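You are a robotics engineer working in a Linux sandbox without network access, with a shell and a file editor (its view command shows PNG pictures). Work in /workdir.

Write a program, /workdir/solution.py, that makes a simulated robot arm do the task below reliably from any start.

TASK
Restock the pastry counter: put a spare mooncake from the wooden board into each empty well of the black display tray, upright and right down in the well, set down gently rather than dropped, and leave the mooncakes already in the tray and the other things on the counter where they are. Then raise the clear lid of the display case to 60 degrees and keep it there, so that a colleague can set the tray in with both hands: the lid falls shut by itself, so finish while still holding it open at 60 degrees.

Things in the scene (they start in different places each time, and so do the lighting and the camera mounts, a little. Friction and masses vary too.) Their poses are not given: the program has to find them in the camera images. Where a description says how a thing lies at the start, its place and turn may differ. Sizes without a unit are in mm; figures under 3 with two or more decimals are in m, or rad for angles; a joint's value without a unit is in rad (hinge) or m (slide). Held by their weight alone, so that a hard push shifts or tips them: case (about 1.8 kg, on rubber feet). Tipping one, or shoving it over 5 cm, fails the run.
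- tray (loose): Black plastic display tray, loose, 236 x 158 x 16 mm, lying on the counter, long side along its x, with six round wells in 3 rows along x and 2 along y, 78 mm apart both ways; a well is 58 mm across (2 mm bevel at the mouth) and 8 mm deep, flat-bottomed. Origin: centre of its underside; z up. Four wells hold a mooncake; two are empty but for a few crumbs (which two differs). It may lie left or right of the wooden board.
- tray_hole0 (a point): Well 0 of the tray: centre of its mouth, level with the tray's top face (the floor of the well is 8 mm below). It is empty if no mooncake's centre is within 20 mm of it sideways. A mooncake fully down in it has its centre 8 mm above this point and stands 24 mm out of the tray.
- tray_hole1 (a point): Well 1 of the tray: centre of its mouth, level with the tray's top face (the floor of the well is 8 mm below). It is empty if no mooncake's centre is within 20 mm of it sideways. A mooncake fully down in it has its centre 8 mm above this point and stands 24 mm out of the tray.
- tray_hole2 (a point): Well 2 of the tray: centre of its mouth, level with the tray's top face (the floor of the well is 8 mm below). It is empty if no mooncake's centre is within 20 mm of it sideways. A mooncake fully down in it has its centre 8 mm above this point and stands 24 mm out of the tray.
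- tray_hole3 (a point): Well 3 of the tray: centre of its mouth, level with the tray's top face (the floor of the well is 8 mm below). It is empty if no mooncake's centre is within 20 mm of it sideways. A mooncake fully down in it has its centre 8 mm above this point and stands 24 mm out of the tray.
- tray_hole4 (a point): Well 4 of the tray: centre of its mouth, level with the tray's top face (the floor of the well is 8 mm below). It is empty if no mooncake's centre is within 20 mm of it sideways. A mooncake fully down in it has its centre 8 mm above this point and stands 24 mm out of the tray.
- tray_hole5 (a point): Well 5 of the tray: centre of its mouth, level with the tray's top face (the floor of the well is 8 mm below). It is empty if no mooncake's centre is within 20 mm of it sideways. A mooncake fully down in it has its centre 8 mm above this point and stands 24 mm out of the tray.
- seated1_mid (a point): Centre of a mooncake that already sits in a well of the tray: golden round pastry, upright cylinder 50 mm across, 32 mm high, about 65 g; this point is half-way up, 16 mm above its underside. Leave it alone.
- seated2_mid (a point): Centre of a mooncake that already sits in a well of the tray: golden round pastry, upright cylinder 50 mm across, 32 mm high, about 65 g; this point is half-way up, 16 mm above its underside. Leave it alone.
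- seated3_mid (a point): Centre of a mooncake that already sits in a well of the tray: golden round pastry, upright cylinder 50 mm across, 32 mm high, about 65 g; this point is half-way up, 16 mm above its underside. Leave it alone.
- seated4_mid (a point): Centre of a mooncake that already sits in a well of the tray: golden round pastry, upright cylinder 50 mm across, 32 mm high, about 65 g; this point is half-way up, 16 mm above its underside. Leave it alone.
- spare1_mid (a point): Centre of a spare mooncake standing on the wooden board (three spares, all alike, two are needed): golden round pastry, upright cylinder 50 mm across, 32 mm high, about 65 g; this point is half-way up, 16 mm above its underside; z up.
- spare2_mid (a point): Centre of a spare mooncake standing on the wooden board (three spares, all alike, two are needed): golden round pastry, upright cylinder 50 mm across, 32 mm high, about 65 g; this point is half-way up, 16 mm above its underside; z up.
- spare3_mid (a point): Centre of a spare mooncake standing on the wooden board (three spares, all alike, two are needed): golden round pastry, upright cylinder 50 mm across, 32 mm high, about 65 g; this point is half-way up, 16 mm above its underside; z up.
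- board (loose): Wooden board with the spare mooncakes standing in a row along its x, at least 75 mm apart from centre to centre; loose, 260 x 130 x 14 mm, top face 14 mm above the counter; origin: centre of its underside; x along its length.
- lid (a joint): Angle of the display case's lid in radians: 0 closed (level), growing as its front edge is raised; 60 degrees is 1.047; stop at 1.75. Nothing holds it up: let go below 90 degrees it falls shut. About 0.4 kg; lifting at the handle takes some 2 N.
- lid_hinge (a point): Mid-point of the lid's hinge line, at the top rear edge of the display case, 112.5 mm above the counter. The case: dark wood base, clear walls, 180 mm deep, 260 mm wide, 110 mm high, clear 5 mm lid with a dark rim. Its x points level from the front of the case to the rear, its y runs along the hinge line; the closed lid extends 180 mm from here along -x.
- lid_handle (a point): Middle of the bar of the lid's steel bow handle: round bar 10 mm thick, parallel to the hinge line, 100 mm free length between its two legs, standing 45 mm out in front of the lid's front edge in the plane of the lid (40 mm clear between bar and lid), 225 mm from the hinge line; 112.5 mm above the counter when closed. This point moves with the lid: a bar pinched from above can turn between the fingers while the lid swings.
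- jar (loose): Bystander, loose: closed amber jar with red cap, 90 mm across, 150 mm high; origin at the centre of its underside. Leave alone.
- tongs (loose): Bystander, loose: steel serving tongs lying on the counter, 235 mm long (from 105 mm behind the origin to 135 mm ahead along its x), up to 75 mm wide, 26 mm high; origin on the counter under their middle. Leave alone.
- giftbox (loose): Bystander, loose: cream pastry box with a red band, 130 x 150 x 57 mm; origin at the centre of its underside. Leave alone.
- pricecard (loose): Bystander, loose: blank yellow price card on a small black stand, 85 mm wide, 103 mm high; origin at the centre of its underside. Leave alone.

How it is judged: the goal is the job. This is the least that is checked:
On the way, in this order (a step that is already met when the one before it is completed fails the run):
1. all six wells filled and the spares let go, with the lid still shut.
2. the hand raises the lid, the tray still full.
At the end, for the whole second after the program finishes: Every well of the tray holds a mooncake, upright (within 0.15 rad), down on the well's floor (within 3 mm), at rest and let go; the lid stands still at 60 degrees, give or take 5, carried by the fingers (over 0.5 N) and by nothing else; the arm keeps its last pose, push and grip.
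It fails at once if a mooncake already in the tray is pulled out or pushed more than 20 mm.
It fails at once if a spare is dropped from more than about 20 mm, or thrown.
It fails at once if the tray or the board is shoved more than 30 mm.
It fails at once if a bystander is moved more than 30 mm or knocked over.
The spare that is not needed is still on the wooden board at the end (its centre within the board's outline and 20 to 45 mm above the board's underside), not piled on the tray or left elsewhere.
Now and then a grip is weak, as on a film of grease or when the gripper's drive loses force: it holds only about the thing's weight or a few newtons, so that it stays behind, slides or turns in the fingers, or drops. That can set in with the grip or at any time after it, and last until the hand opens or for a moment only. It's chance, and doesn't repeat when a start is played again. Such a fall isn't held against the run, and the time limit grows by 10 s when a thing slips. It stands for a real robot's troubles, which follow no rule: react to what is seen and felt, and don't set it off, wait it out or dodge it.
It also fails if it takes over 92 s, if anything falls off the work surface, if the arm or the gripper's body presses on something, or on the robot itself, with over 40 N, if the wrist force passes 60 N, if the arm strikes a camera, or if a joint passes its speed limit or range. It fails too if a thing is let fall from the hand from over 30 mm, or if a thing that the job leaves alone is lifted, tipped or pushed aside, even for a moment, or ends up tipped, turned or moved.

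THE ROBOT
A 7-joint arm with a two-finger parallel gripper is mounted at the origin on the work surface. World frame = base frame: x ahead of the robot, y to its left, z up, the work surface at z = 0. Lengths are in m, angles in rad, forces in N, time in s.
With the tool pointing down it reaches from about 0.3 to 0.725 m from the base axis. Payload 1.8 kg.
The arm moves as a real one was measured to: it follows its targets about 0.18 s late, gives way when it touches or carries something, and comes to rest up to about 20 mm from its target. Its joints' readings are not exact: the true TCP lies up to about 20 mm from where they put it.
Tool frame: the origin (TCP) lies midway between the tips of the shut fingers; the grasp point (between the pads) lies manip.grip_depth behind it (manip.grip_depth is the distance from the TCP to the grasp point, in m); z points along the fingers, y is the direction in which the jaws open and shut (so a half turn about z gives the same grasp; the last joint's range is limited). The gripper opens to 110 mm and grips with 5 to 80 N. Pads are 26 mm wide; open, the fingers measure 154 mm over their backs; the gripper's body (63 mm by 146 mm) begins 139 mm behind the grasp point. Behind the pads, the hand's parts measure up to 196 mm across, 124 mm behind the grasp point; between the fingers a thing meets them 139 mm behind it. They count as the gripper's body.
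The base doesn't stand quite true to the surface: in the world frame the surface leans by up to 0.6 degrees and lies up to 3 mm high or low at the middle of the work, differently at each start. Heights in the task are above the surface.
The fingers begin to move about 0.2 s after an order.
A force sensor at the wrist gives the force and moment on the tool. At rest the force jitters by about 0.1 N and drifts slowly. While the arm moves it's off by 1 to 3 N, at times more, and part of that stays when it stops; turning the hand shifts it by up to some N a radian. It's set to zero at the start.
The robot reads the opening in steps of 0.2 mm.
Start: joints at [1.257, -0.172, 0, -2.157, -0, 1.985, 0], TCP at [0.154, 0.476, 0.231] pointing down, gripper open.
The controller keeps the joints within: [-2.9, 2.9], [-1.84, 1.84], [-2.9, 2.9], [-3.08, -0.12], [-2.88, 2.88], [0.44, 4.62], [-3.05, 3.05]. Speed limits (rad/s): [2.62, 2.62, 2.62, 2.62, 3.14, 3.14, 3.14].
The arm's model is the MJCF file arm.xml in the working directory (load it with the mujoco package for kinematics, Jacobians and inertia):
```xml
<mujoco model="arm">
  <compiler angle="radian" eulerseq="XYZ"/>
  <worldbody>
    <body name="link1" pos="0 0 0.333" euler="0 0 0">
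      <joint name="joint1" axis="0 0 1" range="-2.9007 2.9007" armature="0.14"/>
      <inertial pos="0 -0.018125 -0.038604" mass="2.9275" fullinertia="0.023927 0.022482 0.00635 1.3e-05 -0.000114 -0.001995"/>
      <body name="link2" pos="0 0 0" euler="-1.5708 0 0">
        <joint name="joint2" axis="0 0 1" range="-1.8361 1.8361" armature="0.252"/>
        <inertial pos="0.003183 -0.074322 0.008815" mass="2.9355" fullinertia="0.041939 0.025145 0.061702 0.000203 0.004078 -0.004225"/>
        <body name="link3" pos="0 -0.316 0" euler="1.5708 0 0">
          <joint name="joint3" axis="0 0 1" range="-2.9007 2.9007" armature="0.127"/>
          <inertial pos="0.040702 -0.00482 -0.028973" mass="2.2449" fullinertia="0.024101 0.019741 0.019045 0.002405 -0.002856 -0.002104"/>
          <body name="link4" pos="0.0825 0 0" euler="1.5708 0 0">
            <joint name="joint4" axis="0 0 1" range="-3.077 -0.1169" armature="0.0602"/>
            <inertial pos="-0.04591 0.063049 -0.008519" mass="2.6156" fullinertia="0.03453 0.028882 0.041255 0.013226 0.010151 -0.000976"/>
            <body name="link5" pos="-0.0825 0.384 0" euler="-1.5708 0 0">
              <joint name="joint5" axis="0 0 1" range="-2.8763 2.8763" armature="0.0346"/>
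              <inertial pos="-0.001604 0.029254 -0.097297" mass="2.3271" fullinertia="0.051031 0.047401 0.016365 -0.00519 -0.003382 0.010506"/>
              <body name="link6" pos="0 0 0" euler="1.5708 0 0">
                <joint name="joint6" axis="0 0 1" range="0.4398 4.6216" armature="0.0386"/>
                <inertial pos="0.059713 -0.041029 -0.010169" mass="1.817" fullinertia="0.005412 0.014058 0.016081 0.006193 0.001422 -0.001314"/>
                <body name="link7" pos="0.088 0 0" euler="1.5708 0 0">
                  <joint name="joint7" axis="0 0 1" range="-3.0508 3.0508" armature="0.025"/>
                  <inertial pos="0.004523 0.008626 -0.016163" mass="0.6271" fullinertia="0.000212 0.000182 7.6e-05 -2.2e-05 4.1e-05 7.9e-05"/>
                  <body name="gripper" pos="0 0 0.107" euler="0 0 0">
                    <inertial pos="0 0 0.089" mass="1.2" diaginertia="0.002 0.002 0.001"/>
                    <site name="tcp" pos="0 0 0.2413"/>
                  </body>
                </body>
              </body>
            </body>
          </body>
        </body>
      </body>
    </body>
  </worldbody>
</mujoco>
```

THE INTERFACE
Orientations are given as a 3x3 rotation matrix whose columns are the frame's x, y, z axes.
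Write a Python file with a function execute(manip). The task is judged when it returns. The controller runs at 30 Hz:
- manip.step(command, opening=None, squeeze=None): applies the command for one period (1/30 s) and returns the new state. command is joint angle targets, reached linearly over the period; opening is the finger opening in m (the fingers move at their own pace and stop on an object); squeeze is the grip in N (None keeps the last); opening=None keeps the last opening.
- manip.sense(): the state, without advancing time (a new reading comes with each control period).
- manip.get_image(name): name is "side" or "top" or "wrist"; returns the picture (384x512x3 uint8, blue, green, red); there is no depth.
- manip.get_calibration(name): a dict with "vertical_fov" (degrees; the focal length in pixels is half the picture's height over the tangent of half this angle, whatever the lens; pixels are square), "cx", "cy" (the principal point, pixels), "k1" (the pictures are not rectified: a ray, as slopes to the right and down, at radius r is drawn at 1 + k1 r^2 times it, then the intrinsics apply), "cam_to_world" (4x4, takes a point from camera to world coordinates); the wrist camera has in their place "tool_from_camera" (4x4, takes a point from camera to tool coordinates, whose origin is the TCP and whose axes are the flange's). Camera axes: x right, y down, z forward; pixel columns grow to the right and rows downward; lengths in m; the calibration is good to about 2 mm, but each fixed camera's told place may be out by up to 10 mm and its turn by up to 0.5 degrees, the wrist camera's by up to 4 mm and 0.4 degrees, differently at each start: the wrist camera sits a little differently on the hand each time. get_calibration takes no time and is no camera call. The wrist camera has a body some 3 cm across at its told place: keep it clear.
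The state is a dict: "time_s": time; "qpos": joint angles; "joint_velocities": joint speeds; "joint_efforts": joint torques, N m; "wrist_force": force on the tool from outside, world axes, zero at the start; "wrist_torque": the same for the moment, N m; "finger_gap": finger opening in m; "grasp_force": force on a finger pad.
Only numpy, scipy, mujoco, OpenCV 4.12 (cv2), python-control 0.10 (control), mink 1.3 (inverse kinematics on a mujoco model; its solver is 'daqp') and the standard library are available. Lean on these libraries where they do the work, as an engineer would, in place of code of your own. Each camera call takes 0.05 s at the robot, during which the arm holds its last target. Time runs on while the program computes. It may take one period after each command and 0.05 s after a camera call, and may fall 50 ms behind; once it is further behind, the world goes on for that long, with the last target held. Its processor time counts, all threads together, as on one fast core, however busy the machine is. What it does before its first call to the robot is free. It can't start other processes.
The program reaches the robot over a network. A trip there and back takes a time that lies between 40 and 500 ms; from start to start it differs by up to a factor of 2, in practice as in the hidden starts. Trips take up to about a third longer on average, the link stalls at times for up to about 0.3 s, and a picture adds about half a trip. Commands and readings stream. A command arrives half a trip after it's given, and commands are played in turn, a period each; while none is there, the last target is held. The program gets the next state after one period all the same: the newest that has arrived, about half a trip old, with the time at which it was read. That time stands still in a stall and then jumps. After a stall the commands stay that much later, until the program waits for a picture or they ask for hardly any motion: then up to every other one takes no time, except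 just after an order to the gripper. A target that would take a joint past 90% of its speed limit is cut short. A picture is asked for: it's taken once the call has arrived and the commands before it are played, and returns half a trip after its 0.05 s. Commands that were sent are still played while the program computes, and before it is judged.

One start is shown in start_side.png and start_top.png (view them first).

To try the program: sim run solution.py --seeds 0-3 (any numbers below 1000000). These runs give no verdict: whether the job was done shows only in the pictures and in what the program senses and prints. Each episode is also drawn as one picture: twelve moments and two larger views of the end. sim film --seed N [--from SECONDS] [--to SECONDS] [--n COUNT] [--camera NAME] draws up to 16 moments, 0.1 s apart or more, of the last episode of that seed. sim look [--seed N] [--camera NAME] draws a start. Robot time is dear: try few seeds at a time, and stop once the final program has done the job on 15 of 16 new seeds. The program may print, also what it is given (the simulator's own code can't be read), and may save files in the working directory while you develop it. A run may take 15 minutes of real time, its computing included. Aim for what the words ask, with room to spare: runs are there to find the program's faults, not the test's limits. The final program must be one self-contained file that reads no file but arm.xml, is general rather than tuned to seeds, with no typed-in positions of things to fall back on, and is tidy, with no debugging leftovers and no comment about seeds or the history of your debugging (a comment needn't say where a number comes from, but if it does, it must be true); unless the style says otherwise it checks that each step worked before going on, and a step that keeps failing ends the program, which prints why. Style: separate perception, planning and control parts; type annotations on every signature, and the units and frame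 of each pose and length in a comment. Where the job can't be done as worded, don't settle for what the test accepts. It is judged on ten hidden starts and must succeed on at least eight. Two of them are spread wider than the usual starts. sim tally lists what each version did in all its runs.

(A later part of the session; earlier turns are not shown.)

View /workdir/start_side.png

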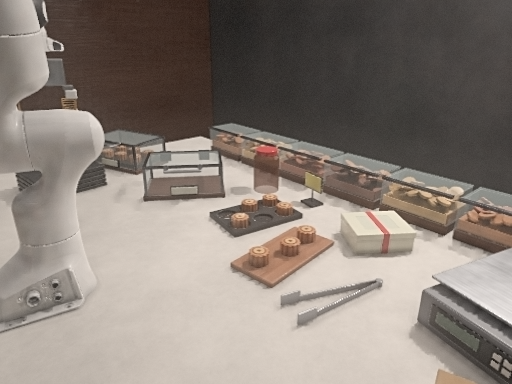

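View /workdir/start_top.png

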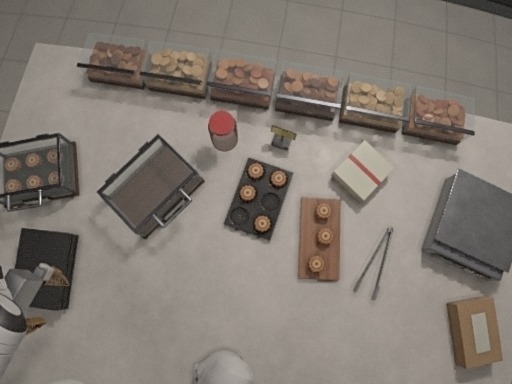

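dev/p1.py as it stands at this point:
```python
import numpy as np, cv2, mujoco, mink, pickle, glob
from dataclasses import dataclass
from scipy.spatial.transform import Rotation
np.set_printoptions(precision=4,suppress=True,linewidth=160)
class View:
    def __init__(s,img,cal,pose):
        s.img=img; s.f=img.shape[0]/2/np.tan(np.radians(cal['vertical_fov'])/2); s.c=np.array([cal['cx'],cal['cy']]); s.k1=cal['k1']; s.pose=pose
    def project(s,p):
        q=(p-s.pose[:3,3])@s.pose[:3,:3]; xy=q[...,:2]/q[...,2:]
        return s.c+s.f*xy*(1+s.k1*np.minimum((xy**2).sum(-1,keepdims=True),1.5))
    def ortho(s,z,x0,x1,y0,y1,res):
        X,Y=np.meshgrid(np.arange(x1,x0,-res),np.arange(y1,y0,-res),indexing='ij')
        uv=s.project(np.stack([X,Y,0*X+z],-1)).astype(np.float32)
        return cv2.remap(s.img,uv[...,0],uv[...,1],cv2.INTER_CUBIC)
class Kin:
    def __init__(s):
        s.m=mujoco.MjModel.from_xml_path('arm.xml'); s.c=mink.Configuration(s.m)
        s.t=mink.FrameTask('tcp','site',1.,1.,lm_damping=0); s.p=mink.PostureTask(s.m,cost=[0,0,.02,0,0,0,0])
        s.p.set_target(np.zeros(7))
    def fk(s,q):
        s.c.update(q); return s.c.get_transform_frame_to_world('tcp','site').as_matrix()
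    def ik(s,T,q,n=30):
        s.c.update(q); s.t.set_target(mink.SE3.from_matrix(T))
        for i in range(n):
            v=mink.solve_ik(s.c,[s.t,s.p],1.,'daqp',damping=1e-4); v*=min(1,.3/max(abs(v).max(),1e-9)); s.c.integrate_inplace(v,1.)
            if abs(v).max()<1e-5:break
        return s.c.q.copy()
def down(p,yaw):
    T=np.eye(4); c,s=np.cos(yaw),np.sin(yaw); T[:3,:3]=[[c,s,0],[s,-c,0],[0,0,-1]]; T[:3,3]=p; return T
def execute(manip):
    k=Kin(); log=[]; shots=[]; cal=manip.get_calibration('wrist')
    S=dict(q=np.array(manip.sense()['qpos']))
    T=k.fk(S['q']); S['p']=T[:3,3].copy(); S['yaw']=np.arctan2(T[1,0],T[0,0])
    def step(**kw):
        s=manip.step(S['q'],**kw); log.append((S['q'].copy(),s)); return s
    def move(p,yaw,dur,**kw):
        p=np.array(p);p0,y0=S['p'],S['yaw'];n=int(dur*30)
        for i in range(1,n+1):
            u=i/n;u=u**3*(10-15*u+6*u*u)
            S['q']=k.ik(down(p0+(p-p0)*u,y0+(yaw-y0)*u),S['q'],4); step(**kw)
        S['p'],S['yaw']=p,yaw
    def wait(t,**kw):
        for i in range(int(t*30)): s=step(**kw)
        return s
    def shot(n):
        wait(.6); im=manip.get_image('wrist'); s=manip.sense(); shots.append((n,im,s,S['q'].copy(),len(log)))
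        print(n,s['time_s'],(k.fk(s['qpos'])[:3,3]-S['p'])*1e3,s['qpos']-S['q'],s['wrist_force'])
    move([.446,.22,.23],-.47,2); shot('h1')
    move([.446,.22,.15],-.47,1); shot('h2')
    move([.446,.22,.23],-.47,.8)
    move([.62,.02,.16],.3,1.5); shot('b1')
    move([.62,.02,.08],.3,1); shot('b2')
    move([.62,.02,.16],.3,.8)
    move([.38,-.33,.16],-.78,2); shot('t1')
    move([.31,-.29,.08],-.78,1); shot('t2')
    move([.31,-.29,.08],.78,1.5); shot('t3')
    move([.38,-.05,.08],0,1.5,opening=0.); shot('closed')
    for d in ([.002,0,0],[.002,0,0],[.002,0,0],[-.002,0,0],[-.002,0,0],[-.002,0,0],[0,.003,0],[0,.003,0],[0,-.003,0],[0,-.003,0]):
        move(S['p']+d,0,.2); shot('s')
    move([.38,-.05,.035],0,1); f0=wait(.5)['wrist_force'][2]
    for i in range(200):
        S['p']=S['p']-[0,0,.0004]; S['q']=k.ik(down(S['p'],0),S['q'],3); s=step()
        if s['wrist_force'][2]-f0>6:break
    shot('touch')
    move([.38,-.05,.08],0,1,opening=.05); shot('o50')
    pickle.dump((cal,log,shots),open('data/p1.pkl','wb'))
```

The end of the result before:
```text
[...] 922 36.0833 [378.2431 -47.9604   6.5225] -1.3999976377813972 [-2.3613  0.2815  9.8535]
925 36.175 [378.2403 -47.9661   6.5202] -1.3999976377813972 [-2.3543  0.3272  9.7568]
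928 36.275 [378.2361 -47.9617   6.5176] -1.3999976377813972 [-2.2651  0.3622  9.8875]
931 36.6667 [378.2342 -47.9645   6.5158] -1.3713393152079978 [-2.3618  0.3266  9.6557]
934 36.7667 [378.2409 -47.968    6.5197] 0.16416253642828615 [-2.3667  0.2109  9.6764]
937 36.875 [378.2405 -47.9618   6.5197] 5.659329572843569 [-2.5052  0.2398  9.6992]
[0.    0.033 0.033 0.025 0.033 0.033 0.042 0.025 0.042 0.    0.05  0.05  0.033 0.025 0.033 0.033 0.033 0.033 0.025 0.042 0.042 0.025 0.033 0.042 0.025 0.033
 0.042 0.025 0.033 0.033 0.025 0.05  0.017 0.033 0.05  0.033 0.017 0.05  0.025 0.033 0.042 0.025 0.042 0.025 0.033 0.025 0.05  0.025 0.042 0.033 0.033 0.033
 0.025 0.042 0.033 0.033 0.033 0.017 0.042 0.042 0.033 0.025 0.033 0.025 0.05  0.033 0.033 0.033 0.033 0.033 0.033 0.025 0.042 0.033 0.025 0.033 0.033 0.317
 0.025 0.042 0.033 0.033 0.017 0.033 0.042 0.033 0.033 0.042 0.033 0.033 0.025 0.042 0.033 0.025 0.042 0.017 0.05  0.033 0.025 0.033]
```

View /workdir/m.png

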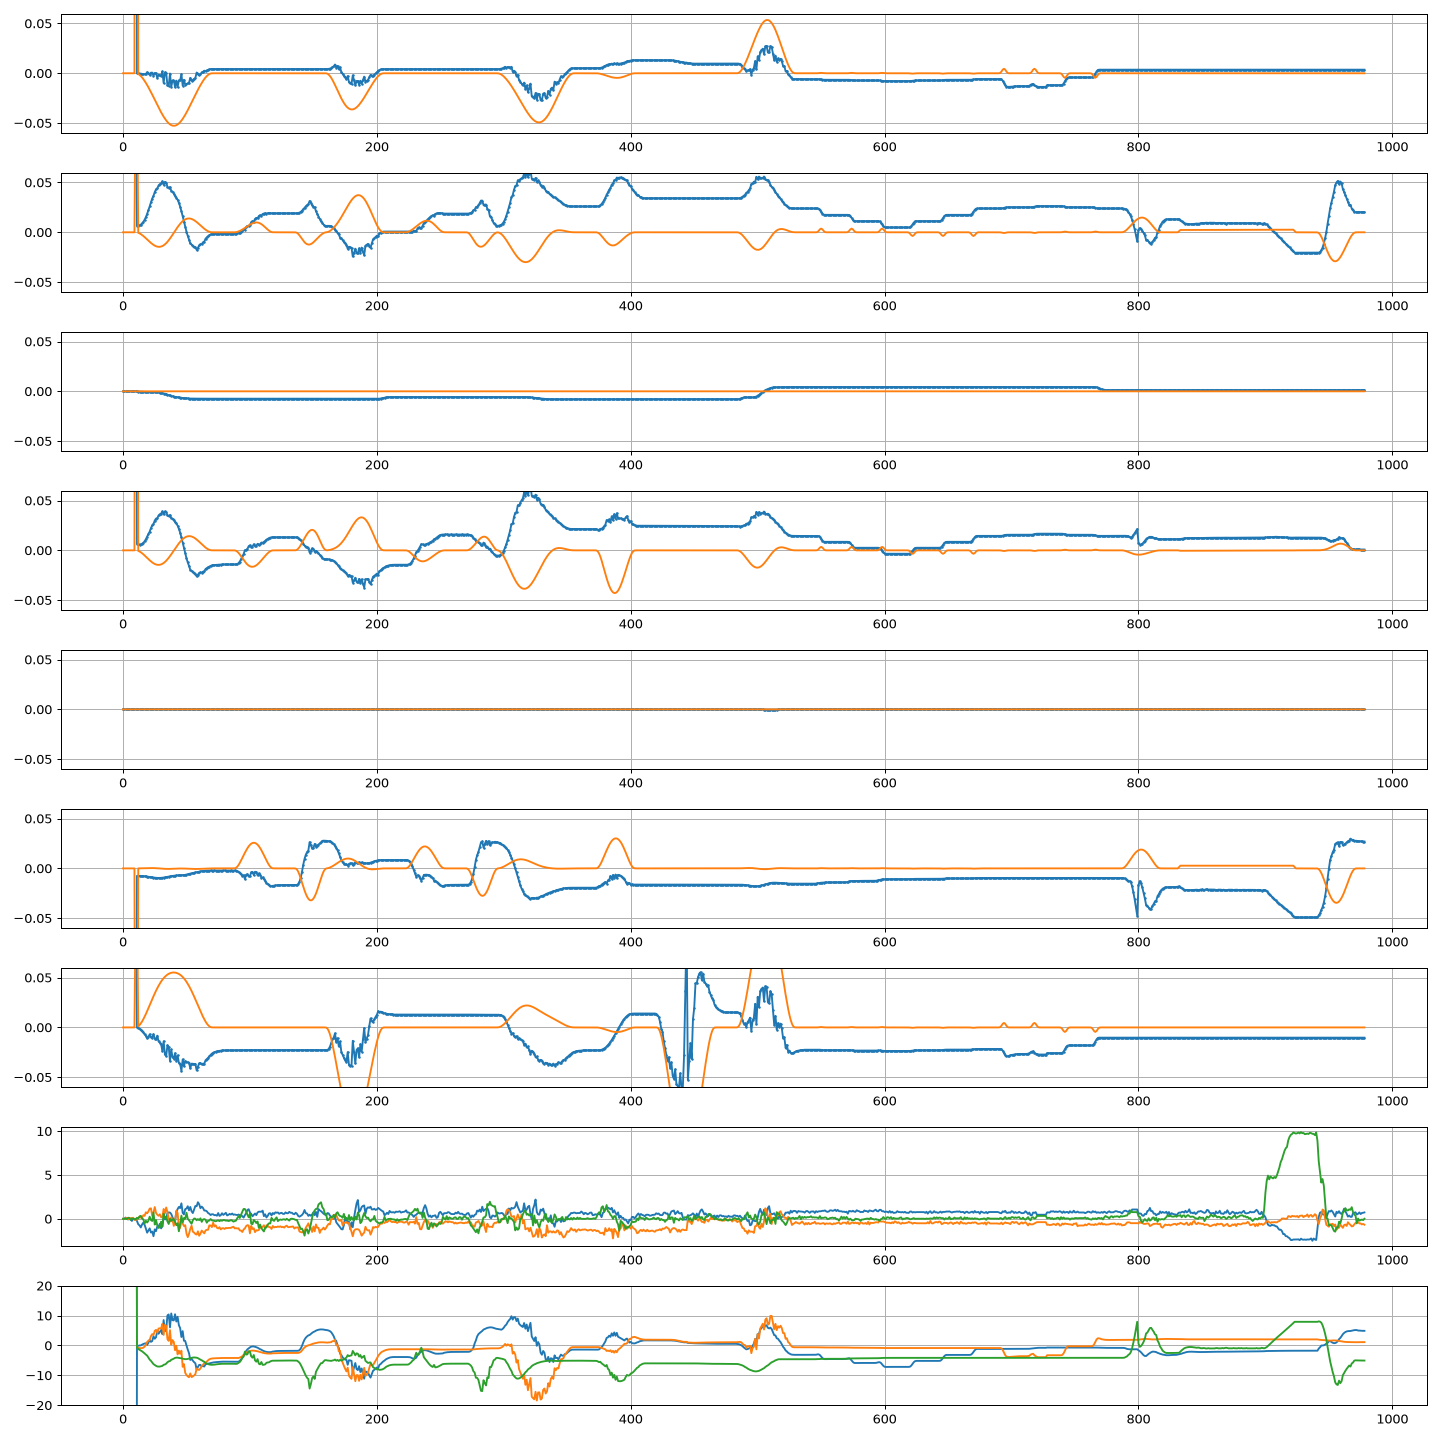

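```bash
cd /workdir; cat > dev/fit1.py <<'E'
exec(open('dev/base.py').read())
import matplotlib; matplotlib.use('Agg'); import matplotlib.pyplot as plt
cal,log,shots=pickle.load(open('data/p1.pkl','rb'))
qc=np.array([l[0] for l in log]); q=np.array([l[1]['qpos'] for l in log]); t=np.array([l[1]['time_s'] for l in log]); F=np.array([l[1]['wrist_force'] for l in log]); tau=np.array([l[1]['joint_efforts'] for l in log]);v=np.array([l[1]['joint_velocities'] for l in log])
m=mujoco.MjModel.from_xml_path('arm.xml');d=mujoco.MjData(m)
G=[];Js=[]
for x in q:
    d.qpos=x;mujoco.mj_forward(m,d);G.append(d.qfrc_bias.copy());J=np.zeros((6,7));mujoco.mj_jacBody(m,d,J[:3],J[3:],m.body('gripper').id);Js.append(J)
G=np.array(G);Js=np.array(Js)
Kq=np.diag([40,30,50,25,35,25,10.]);Kx=np.diag([750,750,750,15,15,15.])
Dq=np.diag([4,6,5,5,3,2,1.]);Dx=np.diag([37,37,37,2,2,2.])
e=np.roll(qc,7,0)-q
u=np.array([(Kq+J.T@Kx@J)@x-(Dq+J.T@Dx@J)@w for J,x,w in zip(Js,e,v)])
fig,a=plt.subplots(7,1,figsize=(16,16))
for j in range(7):
    a[j].plot((tau-G)[:,j]);a[j].plot(u[:,j]);a[j].plot(np.clip(v[:,j]*20,-1,1)); a[j].set_ylim((-6,6) if j<4 else (-2,2)); a[j].grid()
plt.tight_layout();plt.savefig('m.png',dpi=90)
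E
python dev/fit1.py
```

View /workdir/m.png

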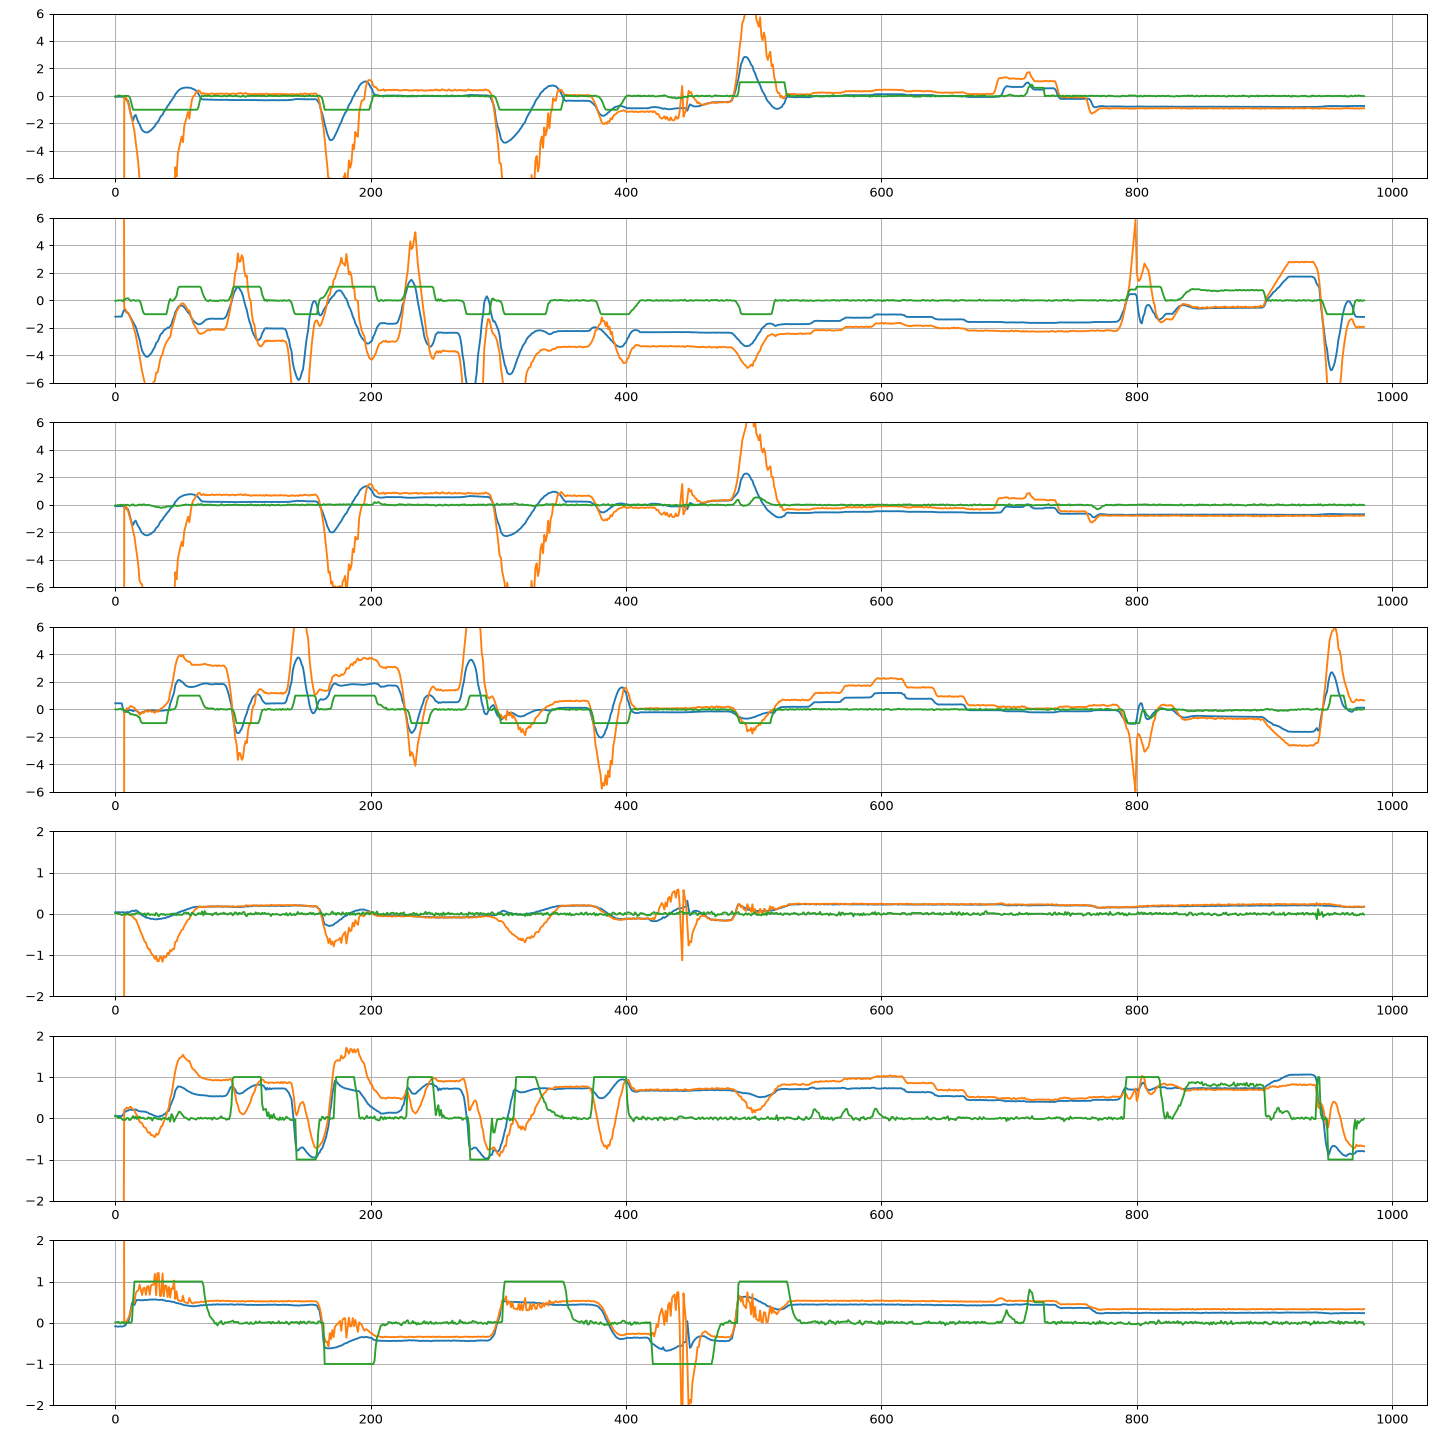

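```bash
cd /workdir; cat > dev/fit2.py <<'E'
exec(open('dev/fit1.py').read().split('Kq=')[0])
from scipy.optimize import least_squares
from scipy.ndimage import maximum_filter1d
mv=maximum_filter1d(abs(np.gradient(qc,axis=0)).max(1),29)<1e-9
st=np.where(np.roll(mv,10))[0]; st=st[st>30]
st=[i for i in range(30,len(q)) if abs(qc[i]-qc[i-14]).max()<1e-6 and abs(v[i]).max()<.01]
print(len(st))
def pred(p,idx,e):
    Kq=np.diag(p[:7]);Kx=np.diag([p[7]]*3+[p[8]]*3);out=[]
    for i in idx:
        J=Js[i].copy()
        d.qpos=q[i];mujoco.mj_kinematics(m,d);z=d.site_xmat[0].reshape(3,3)[:,2]*p[9]
        J[:3]+=np.cross(J[3:].T,z).T
        out.append((Kq+J.T@Kx@J)@e[i]+p[10:17])
    return np.array(out)
r=least_squares(lambda p:(pred(p,st,qc-q)-(tau-G)[st]).ravel(),[40,30,50,25,35,25,10,400,15,0]+[0]*7)
print(r.x,np.std(r.fun.reshape(-1,7),0))
# friction
M=[]
a=np.gradient(v,axis=0)*30
from scipy.ndimage import gaussian_filter1d
a=gaussian_filter1d(a,1,axis=0)
R=[]
for x,w,aa in zip(q,v,a):
    d.qpos=x;d.qvel=w;d.qacc=aa;mujoco.mj_inverse(m,d);R.append(d.qfrc_inverse.copy())
R=tau-np.array(R)
for j in range(7):
    s=(abs(v[:,j])>.02)&(abs(F[:,2])<2.5)
    if s.sum()<5: continue
    A=np.c_[np.sign(v[s,j]),v[s,j],G[s,j] if j in(1,3) else np.ones(s.sum())]
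    c=np.linalg.lstsq(A,R[s,j],rcond=None)[0];print(j,s.sum(),c,np.std(A@c-R[s,j]))
# damping & delay
p=r.x
for dl in np.arange(4,9,.5):
    idx=list(range(20,400)); e=np.array([np.interp(np.arange(len(q))-dl,np.arange(len(q)),qc[:,j]) for j in range(7)]).T-q
    y=pred(p,idx,e)-(tau-G)[idx]
    A=np.array([np.c_[np.diag(v[i]),Js[i][:3].T@Js[i][:3]@v[i],Js[i][3:].T@Js[i][3:]@v[i]] for i in idx]).reshape(-1,9)
    c=np.linalg.lstsq(A,y.ravel(),rcond=None)[0];print(dl,c,np.std(A@c-y.ravel()))
E
python dev/fit2.py
```

```text
84
[ 41.1779  28.4703  51.7819  23.6428 358.3876  25.4818  10.5538 405.1201  14.0831   0.0004  -0.1508   0.0248  -0.1786  -0.1818   0.0124  -0.0701  -0.0888] [0.0378 0.0438 0.0265 0.0178 0.0102 0.0115 0.009 ]
0 210 [ 0.7284  0.3364 -0.1722] 0.15469022924664555
1 377 [0.912  0.6645 0.0636] 0.32042836516166123
2 7 [0.2338 4.0843 0.2338] 0.03995625093070355
3 279 [0.9781 0.1125 0.0331] 0.1471713797446974
5 262 [ 0.7743 -0.058  -0.0417] 0.0173813941906778
6 255 [0.4519 0.043  0.0051] 0.04796424222238679
4.0 [ 8.8513  7.4633 -3.5998  6.1249 34.6276  4.2905  1.2212 70.1472  3.884 ] 0.9547308038095675
4.5 [ 8.1859  7.3352  9.508   5.9594 31.139   3.9028  1.1328 64.3557  3.5965] 0.7816100196791385
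5.0 [ 7.5205  7.207  22.6157  5.7938 27.6504  3.5151  1.0443 58.5643  3.3091] 0.6131115736129868
5.5 [ 6.8436  7.0222 32.8824  5.5708 24.7557  3.1095  0.9372 52.5853  3.0287] 0.47330287405758736
6.0 [ 6.1666  6.8373 43.149   5.3477 21.8609  2.7039  0.83   46.6062  2.7483] 0.3489340801900051
6.5 [ 5.4809  6.5963 50.832   5.0707 19.5412  2.2823  0.7056 40.4631  2.4753] 0.272110770019694
7.0 [ 4.7951  6.3554 58.5149  4.7936 17.2215  1.8607  0.5812 34.32    2.2022] 0.24801025897429418
7.5 [ 4.1027  6.0604 63.9082  4.4679 15.4387  1.4256  0.4416 28.0421  1.9363] 0.2773821269800561
8.0 [ 3.4102  5.7654 69.3015  4.1421 13.6558  0.9905  0.3019 21.7642  1.6704] 0.3393272587706945
8.5 [ 2.7127  5.4198 72.7305  3.7747 12.3596  0.545   0.1495 15.3859  1.4112] 0.39805474287013304
```

```bash
cd /workdir; python - <<'E'
exec(open('dev/base.py').read())
cal,log,shots=pickle.load(open('data/p1.pkl','rb'))
k=Kin();S={s[0]:View(s[1],cal,k.fk(s[2]['qpos'])@cal['tool_from_camera']) for s in shots}
z=lambda im,x,y,w,f:cv2.resize(im[y:y+w,x:x+w],None,fx=f,fy=f,interpolation=cv2.INTER_CUBIC)
a=np.hstack([z(S['t2'].img,140,60,200,4),z(S['h2'].img,120,90,200,4)])
b=np.hstack([z(S['b2'].img,120,100,200,4),z(S['o50'].img,150,150,200,4)])
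cv2.imwrite('m.png',np.vstack([a,b]))
for g in (.110442,.05,0):
    v=View(S['t2'].img,cal,cal['tool_from_camera']); print(v.project(np.array([[.013,g/2,0],[.013,-g/2,0],[-.013,g/2,0],[-.013,-g/2,0]])))
print([(s[0],s[2]['finger_gap']) for s in shots])
E
```

View /workdir/m.png

```text
[[312.9137 196.7414]
 [150.5728 196.5401]
 [311.5162 233.2476]
 [152.9983 232.814 ]]
[[268.3293 196.729 ]
 [194.5019 196.6376]
 [267.9882 233.3268]
 [195.9132 233.1302]]
[[231.3311 196.6942]
 [231.3311 196.6942]
 [231.8716 233.2795]
 [231.8716 233.2795]]
[('h1', 0.110442), ('h2', 0.110442), ('b1', 0.110442), ('b2', 0.110442), ('t1', 0.110442), ('t2', 0.110442), ('t3', 0.110442), ('closed', 0.000474), ('s', 0.000474), ('s', 0.000474), ('s', 0.000474), ('s', 0.000474), ('s', 0.000474), ('s', 0.000474), ('s', 0.000474), ('s', 0.000474), ('s', 0.000474), ('s', 0.000474), ('touch', 0.000474), ('o50', 0.049928)]
```

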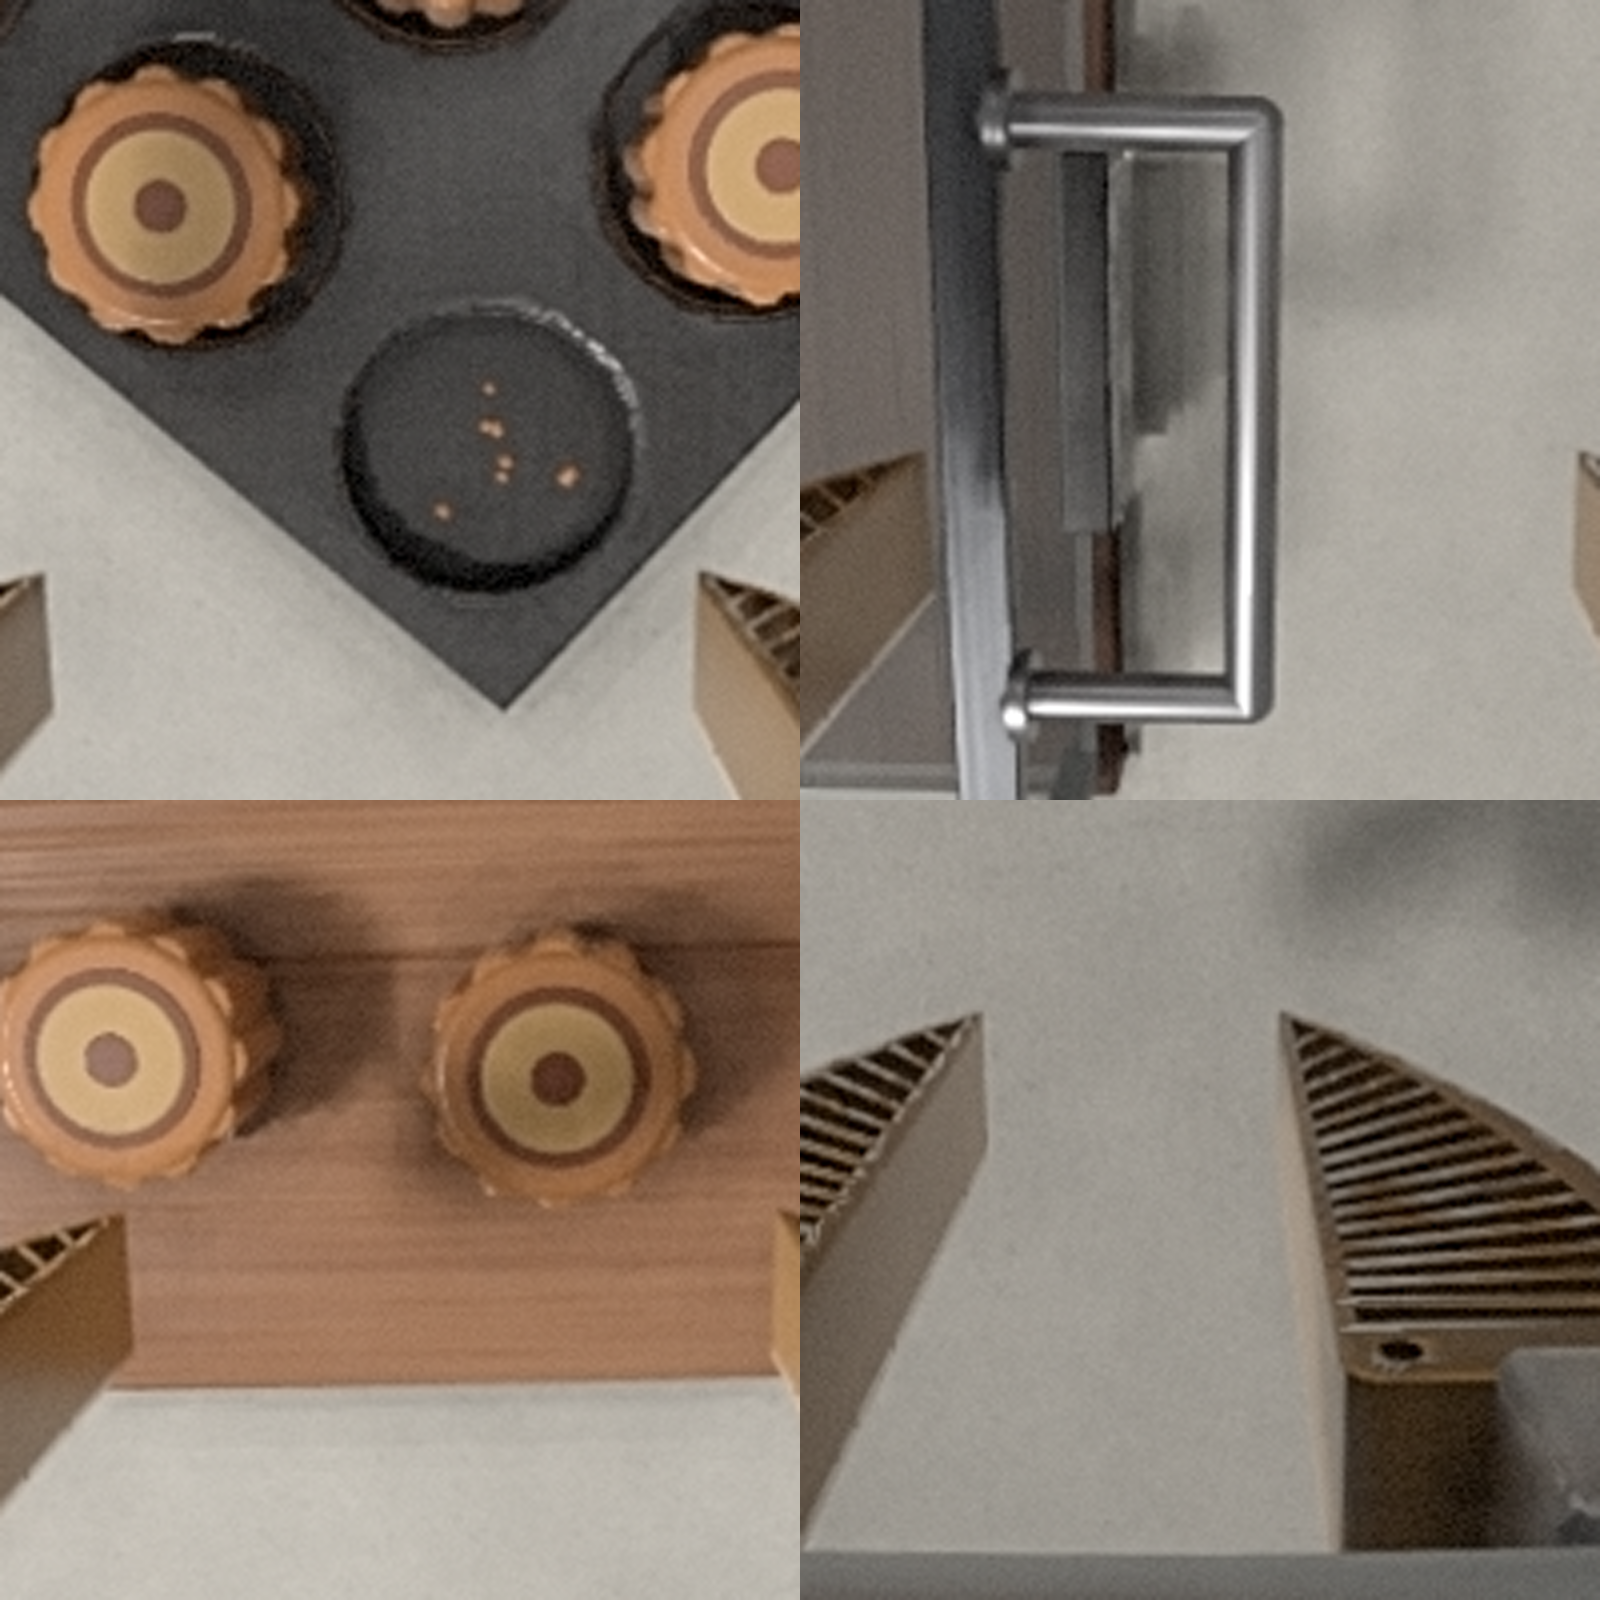

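```bash
cd /workdir; cat > dev/t1.py <<'E'
exec(open('dev/base.py').read())
ims=[]
for f in sorted(glob.glob('data/p0*')):
    c,i=pickle.load(open(f,'rb'))['wrist']
    a=np.hstack([i[170:260,110:180],i[170:260,285:355]]); x=a.astype(np.float32)+4
    ch=(x[...,2]-x[...,0])/(x[...,2]+x[...,0])
    ims.append(cv2.resize(np.vstack([a,cv2.cvtColor(np.clip(ch*500,0,255).astype(np.uint8),8)]),None,fx=2.3,fy=2.3,interpolation=cv2.INTER_CUBIC))
cv2.imwrite('m.png',np.vstack([np.hstack(ims[:5]),np.hstack(ims[5:])]))
cal,log,shots=pickle.load(open('data/p1.pkl','rb'))
k=Kin();S={s[0]:View(s[1],cal,k.fk(s[2]['qpos'])@cal['tool_from_camera']) for s in shots}
o=[]
for n in('h1','h2'):
    v=S[n]; T=np.eye(4);T[:3,:3]=Rotation.from_euler('z',-.47+.045).as_matrix();T[:3,3]=[.446,.22,0]
    v.pose=np.linalg.inv(T)@v.pose
    o.append(v.ortho(.12,-.16,.16,-.05,.27,.0004))
cv2.imwrite('m2.png',np.hstack(o))
E
python dev/t1.py
```

View /workdir/m.png

View /workdir/m2.png

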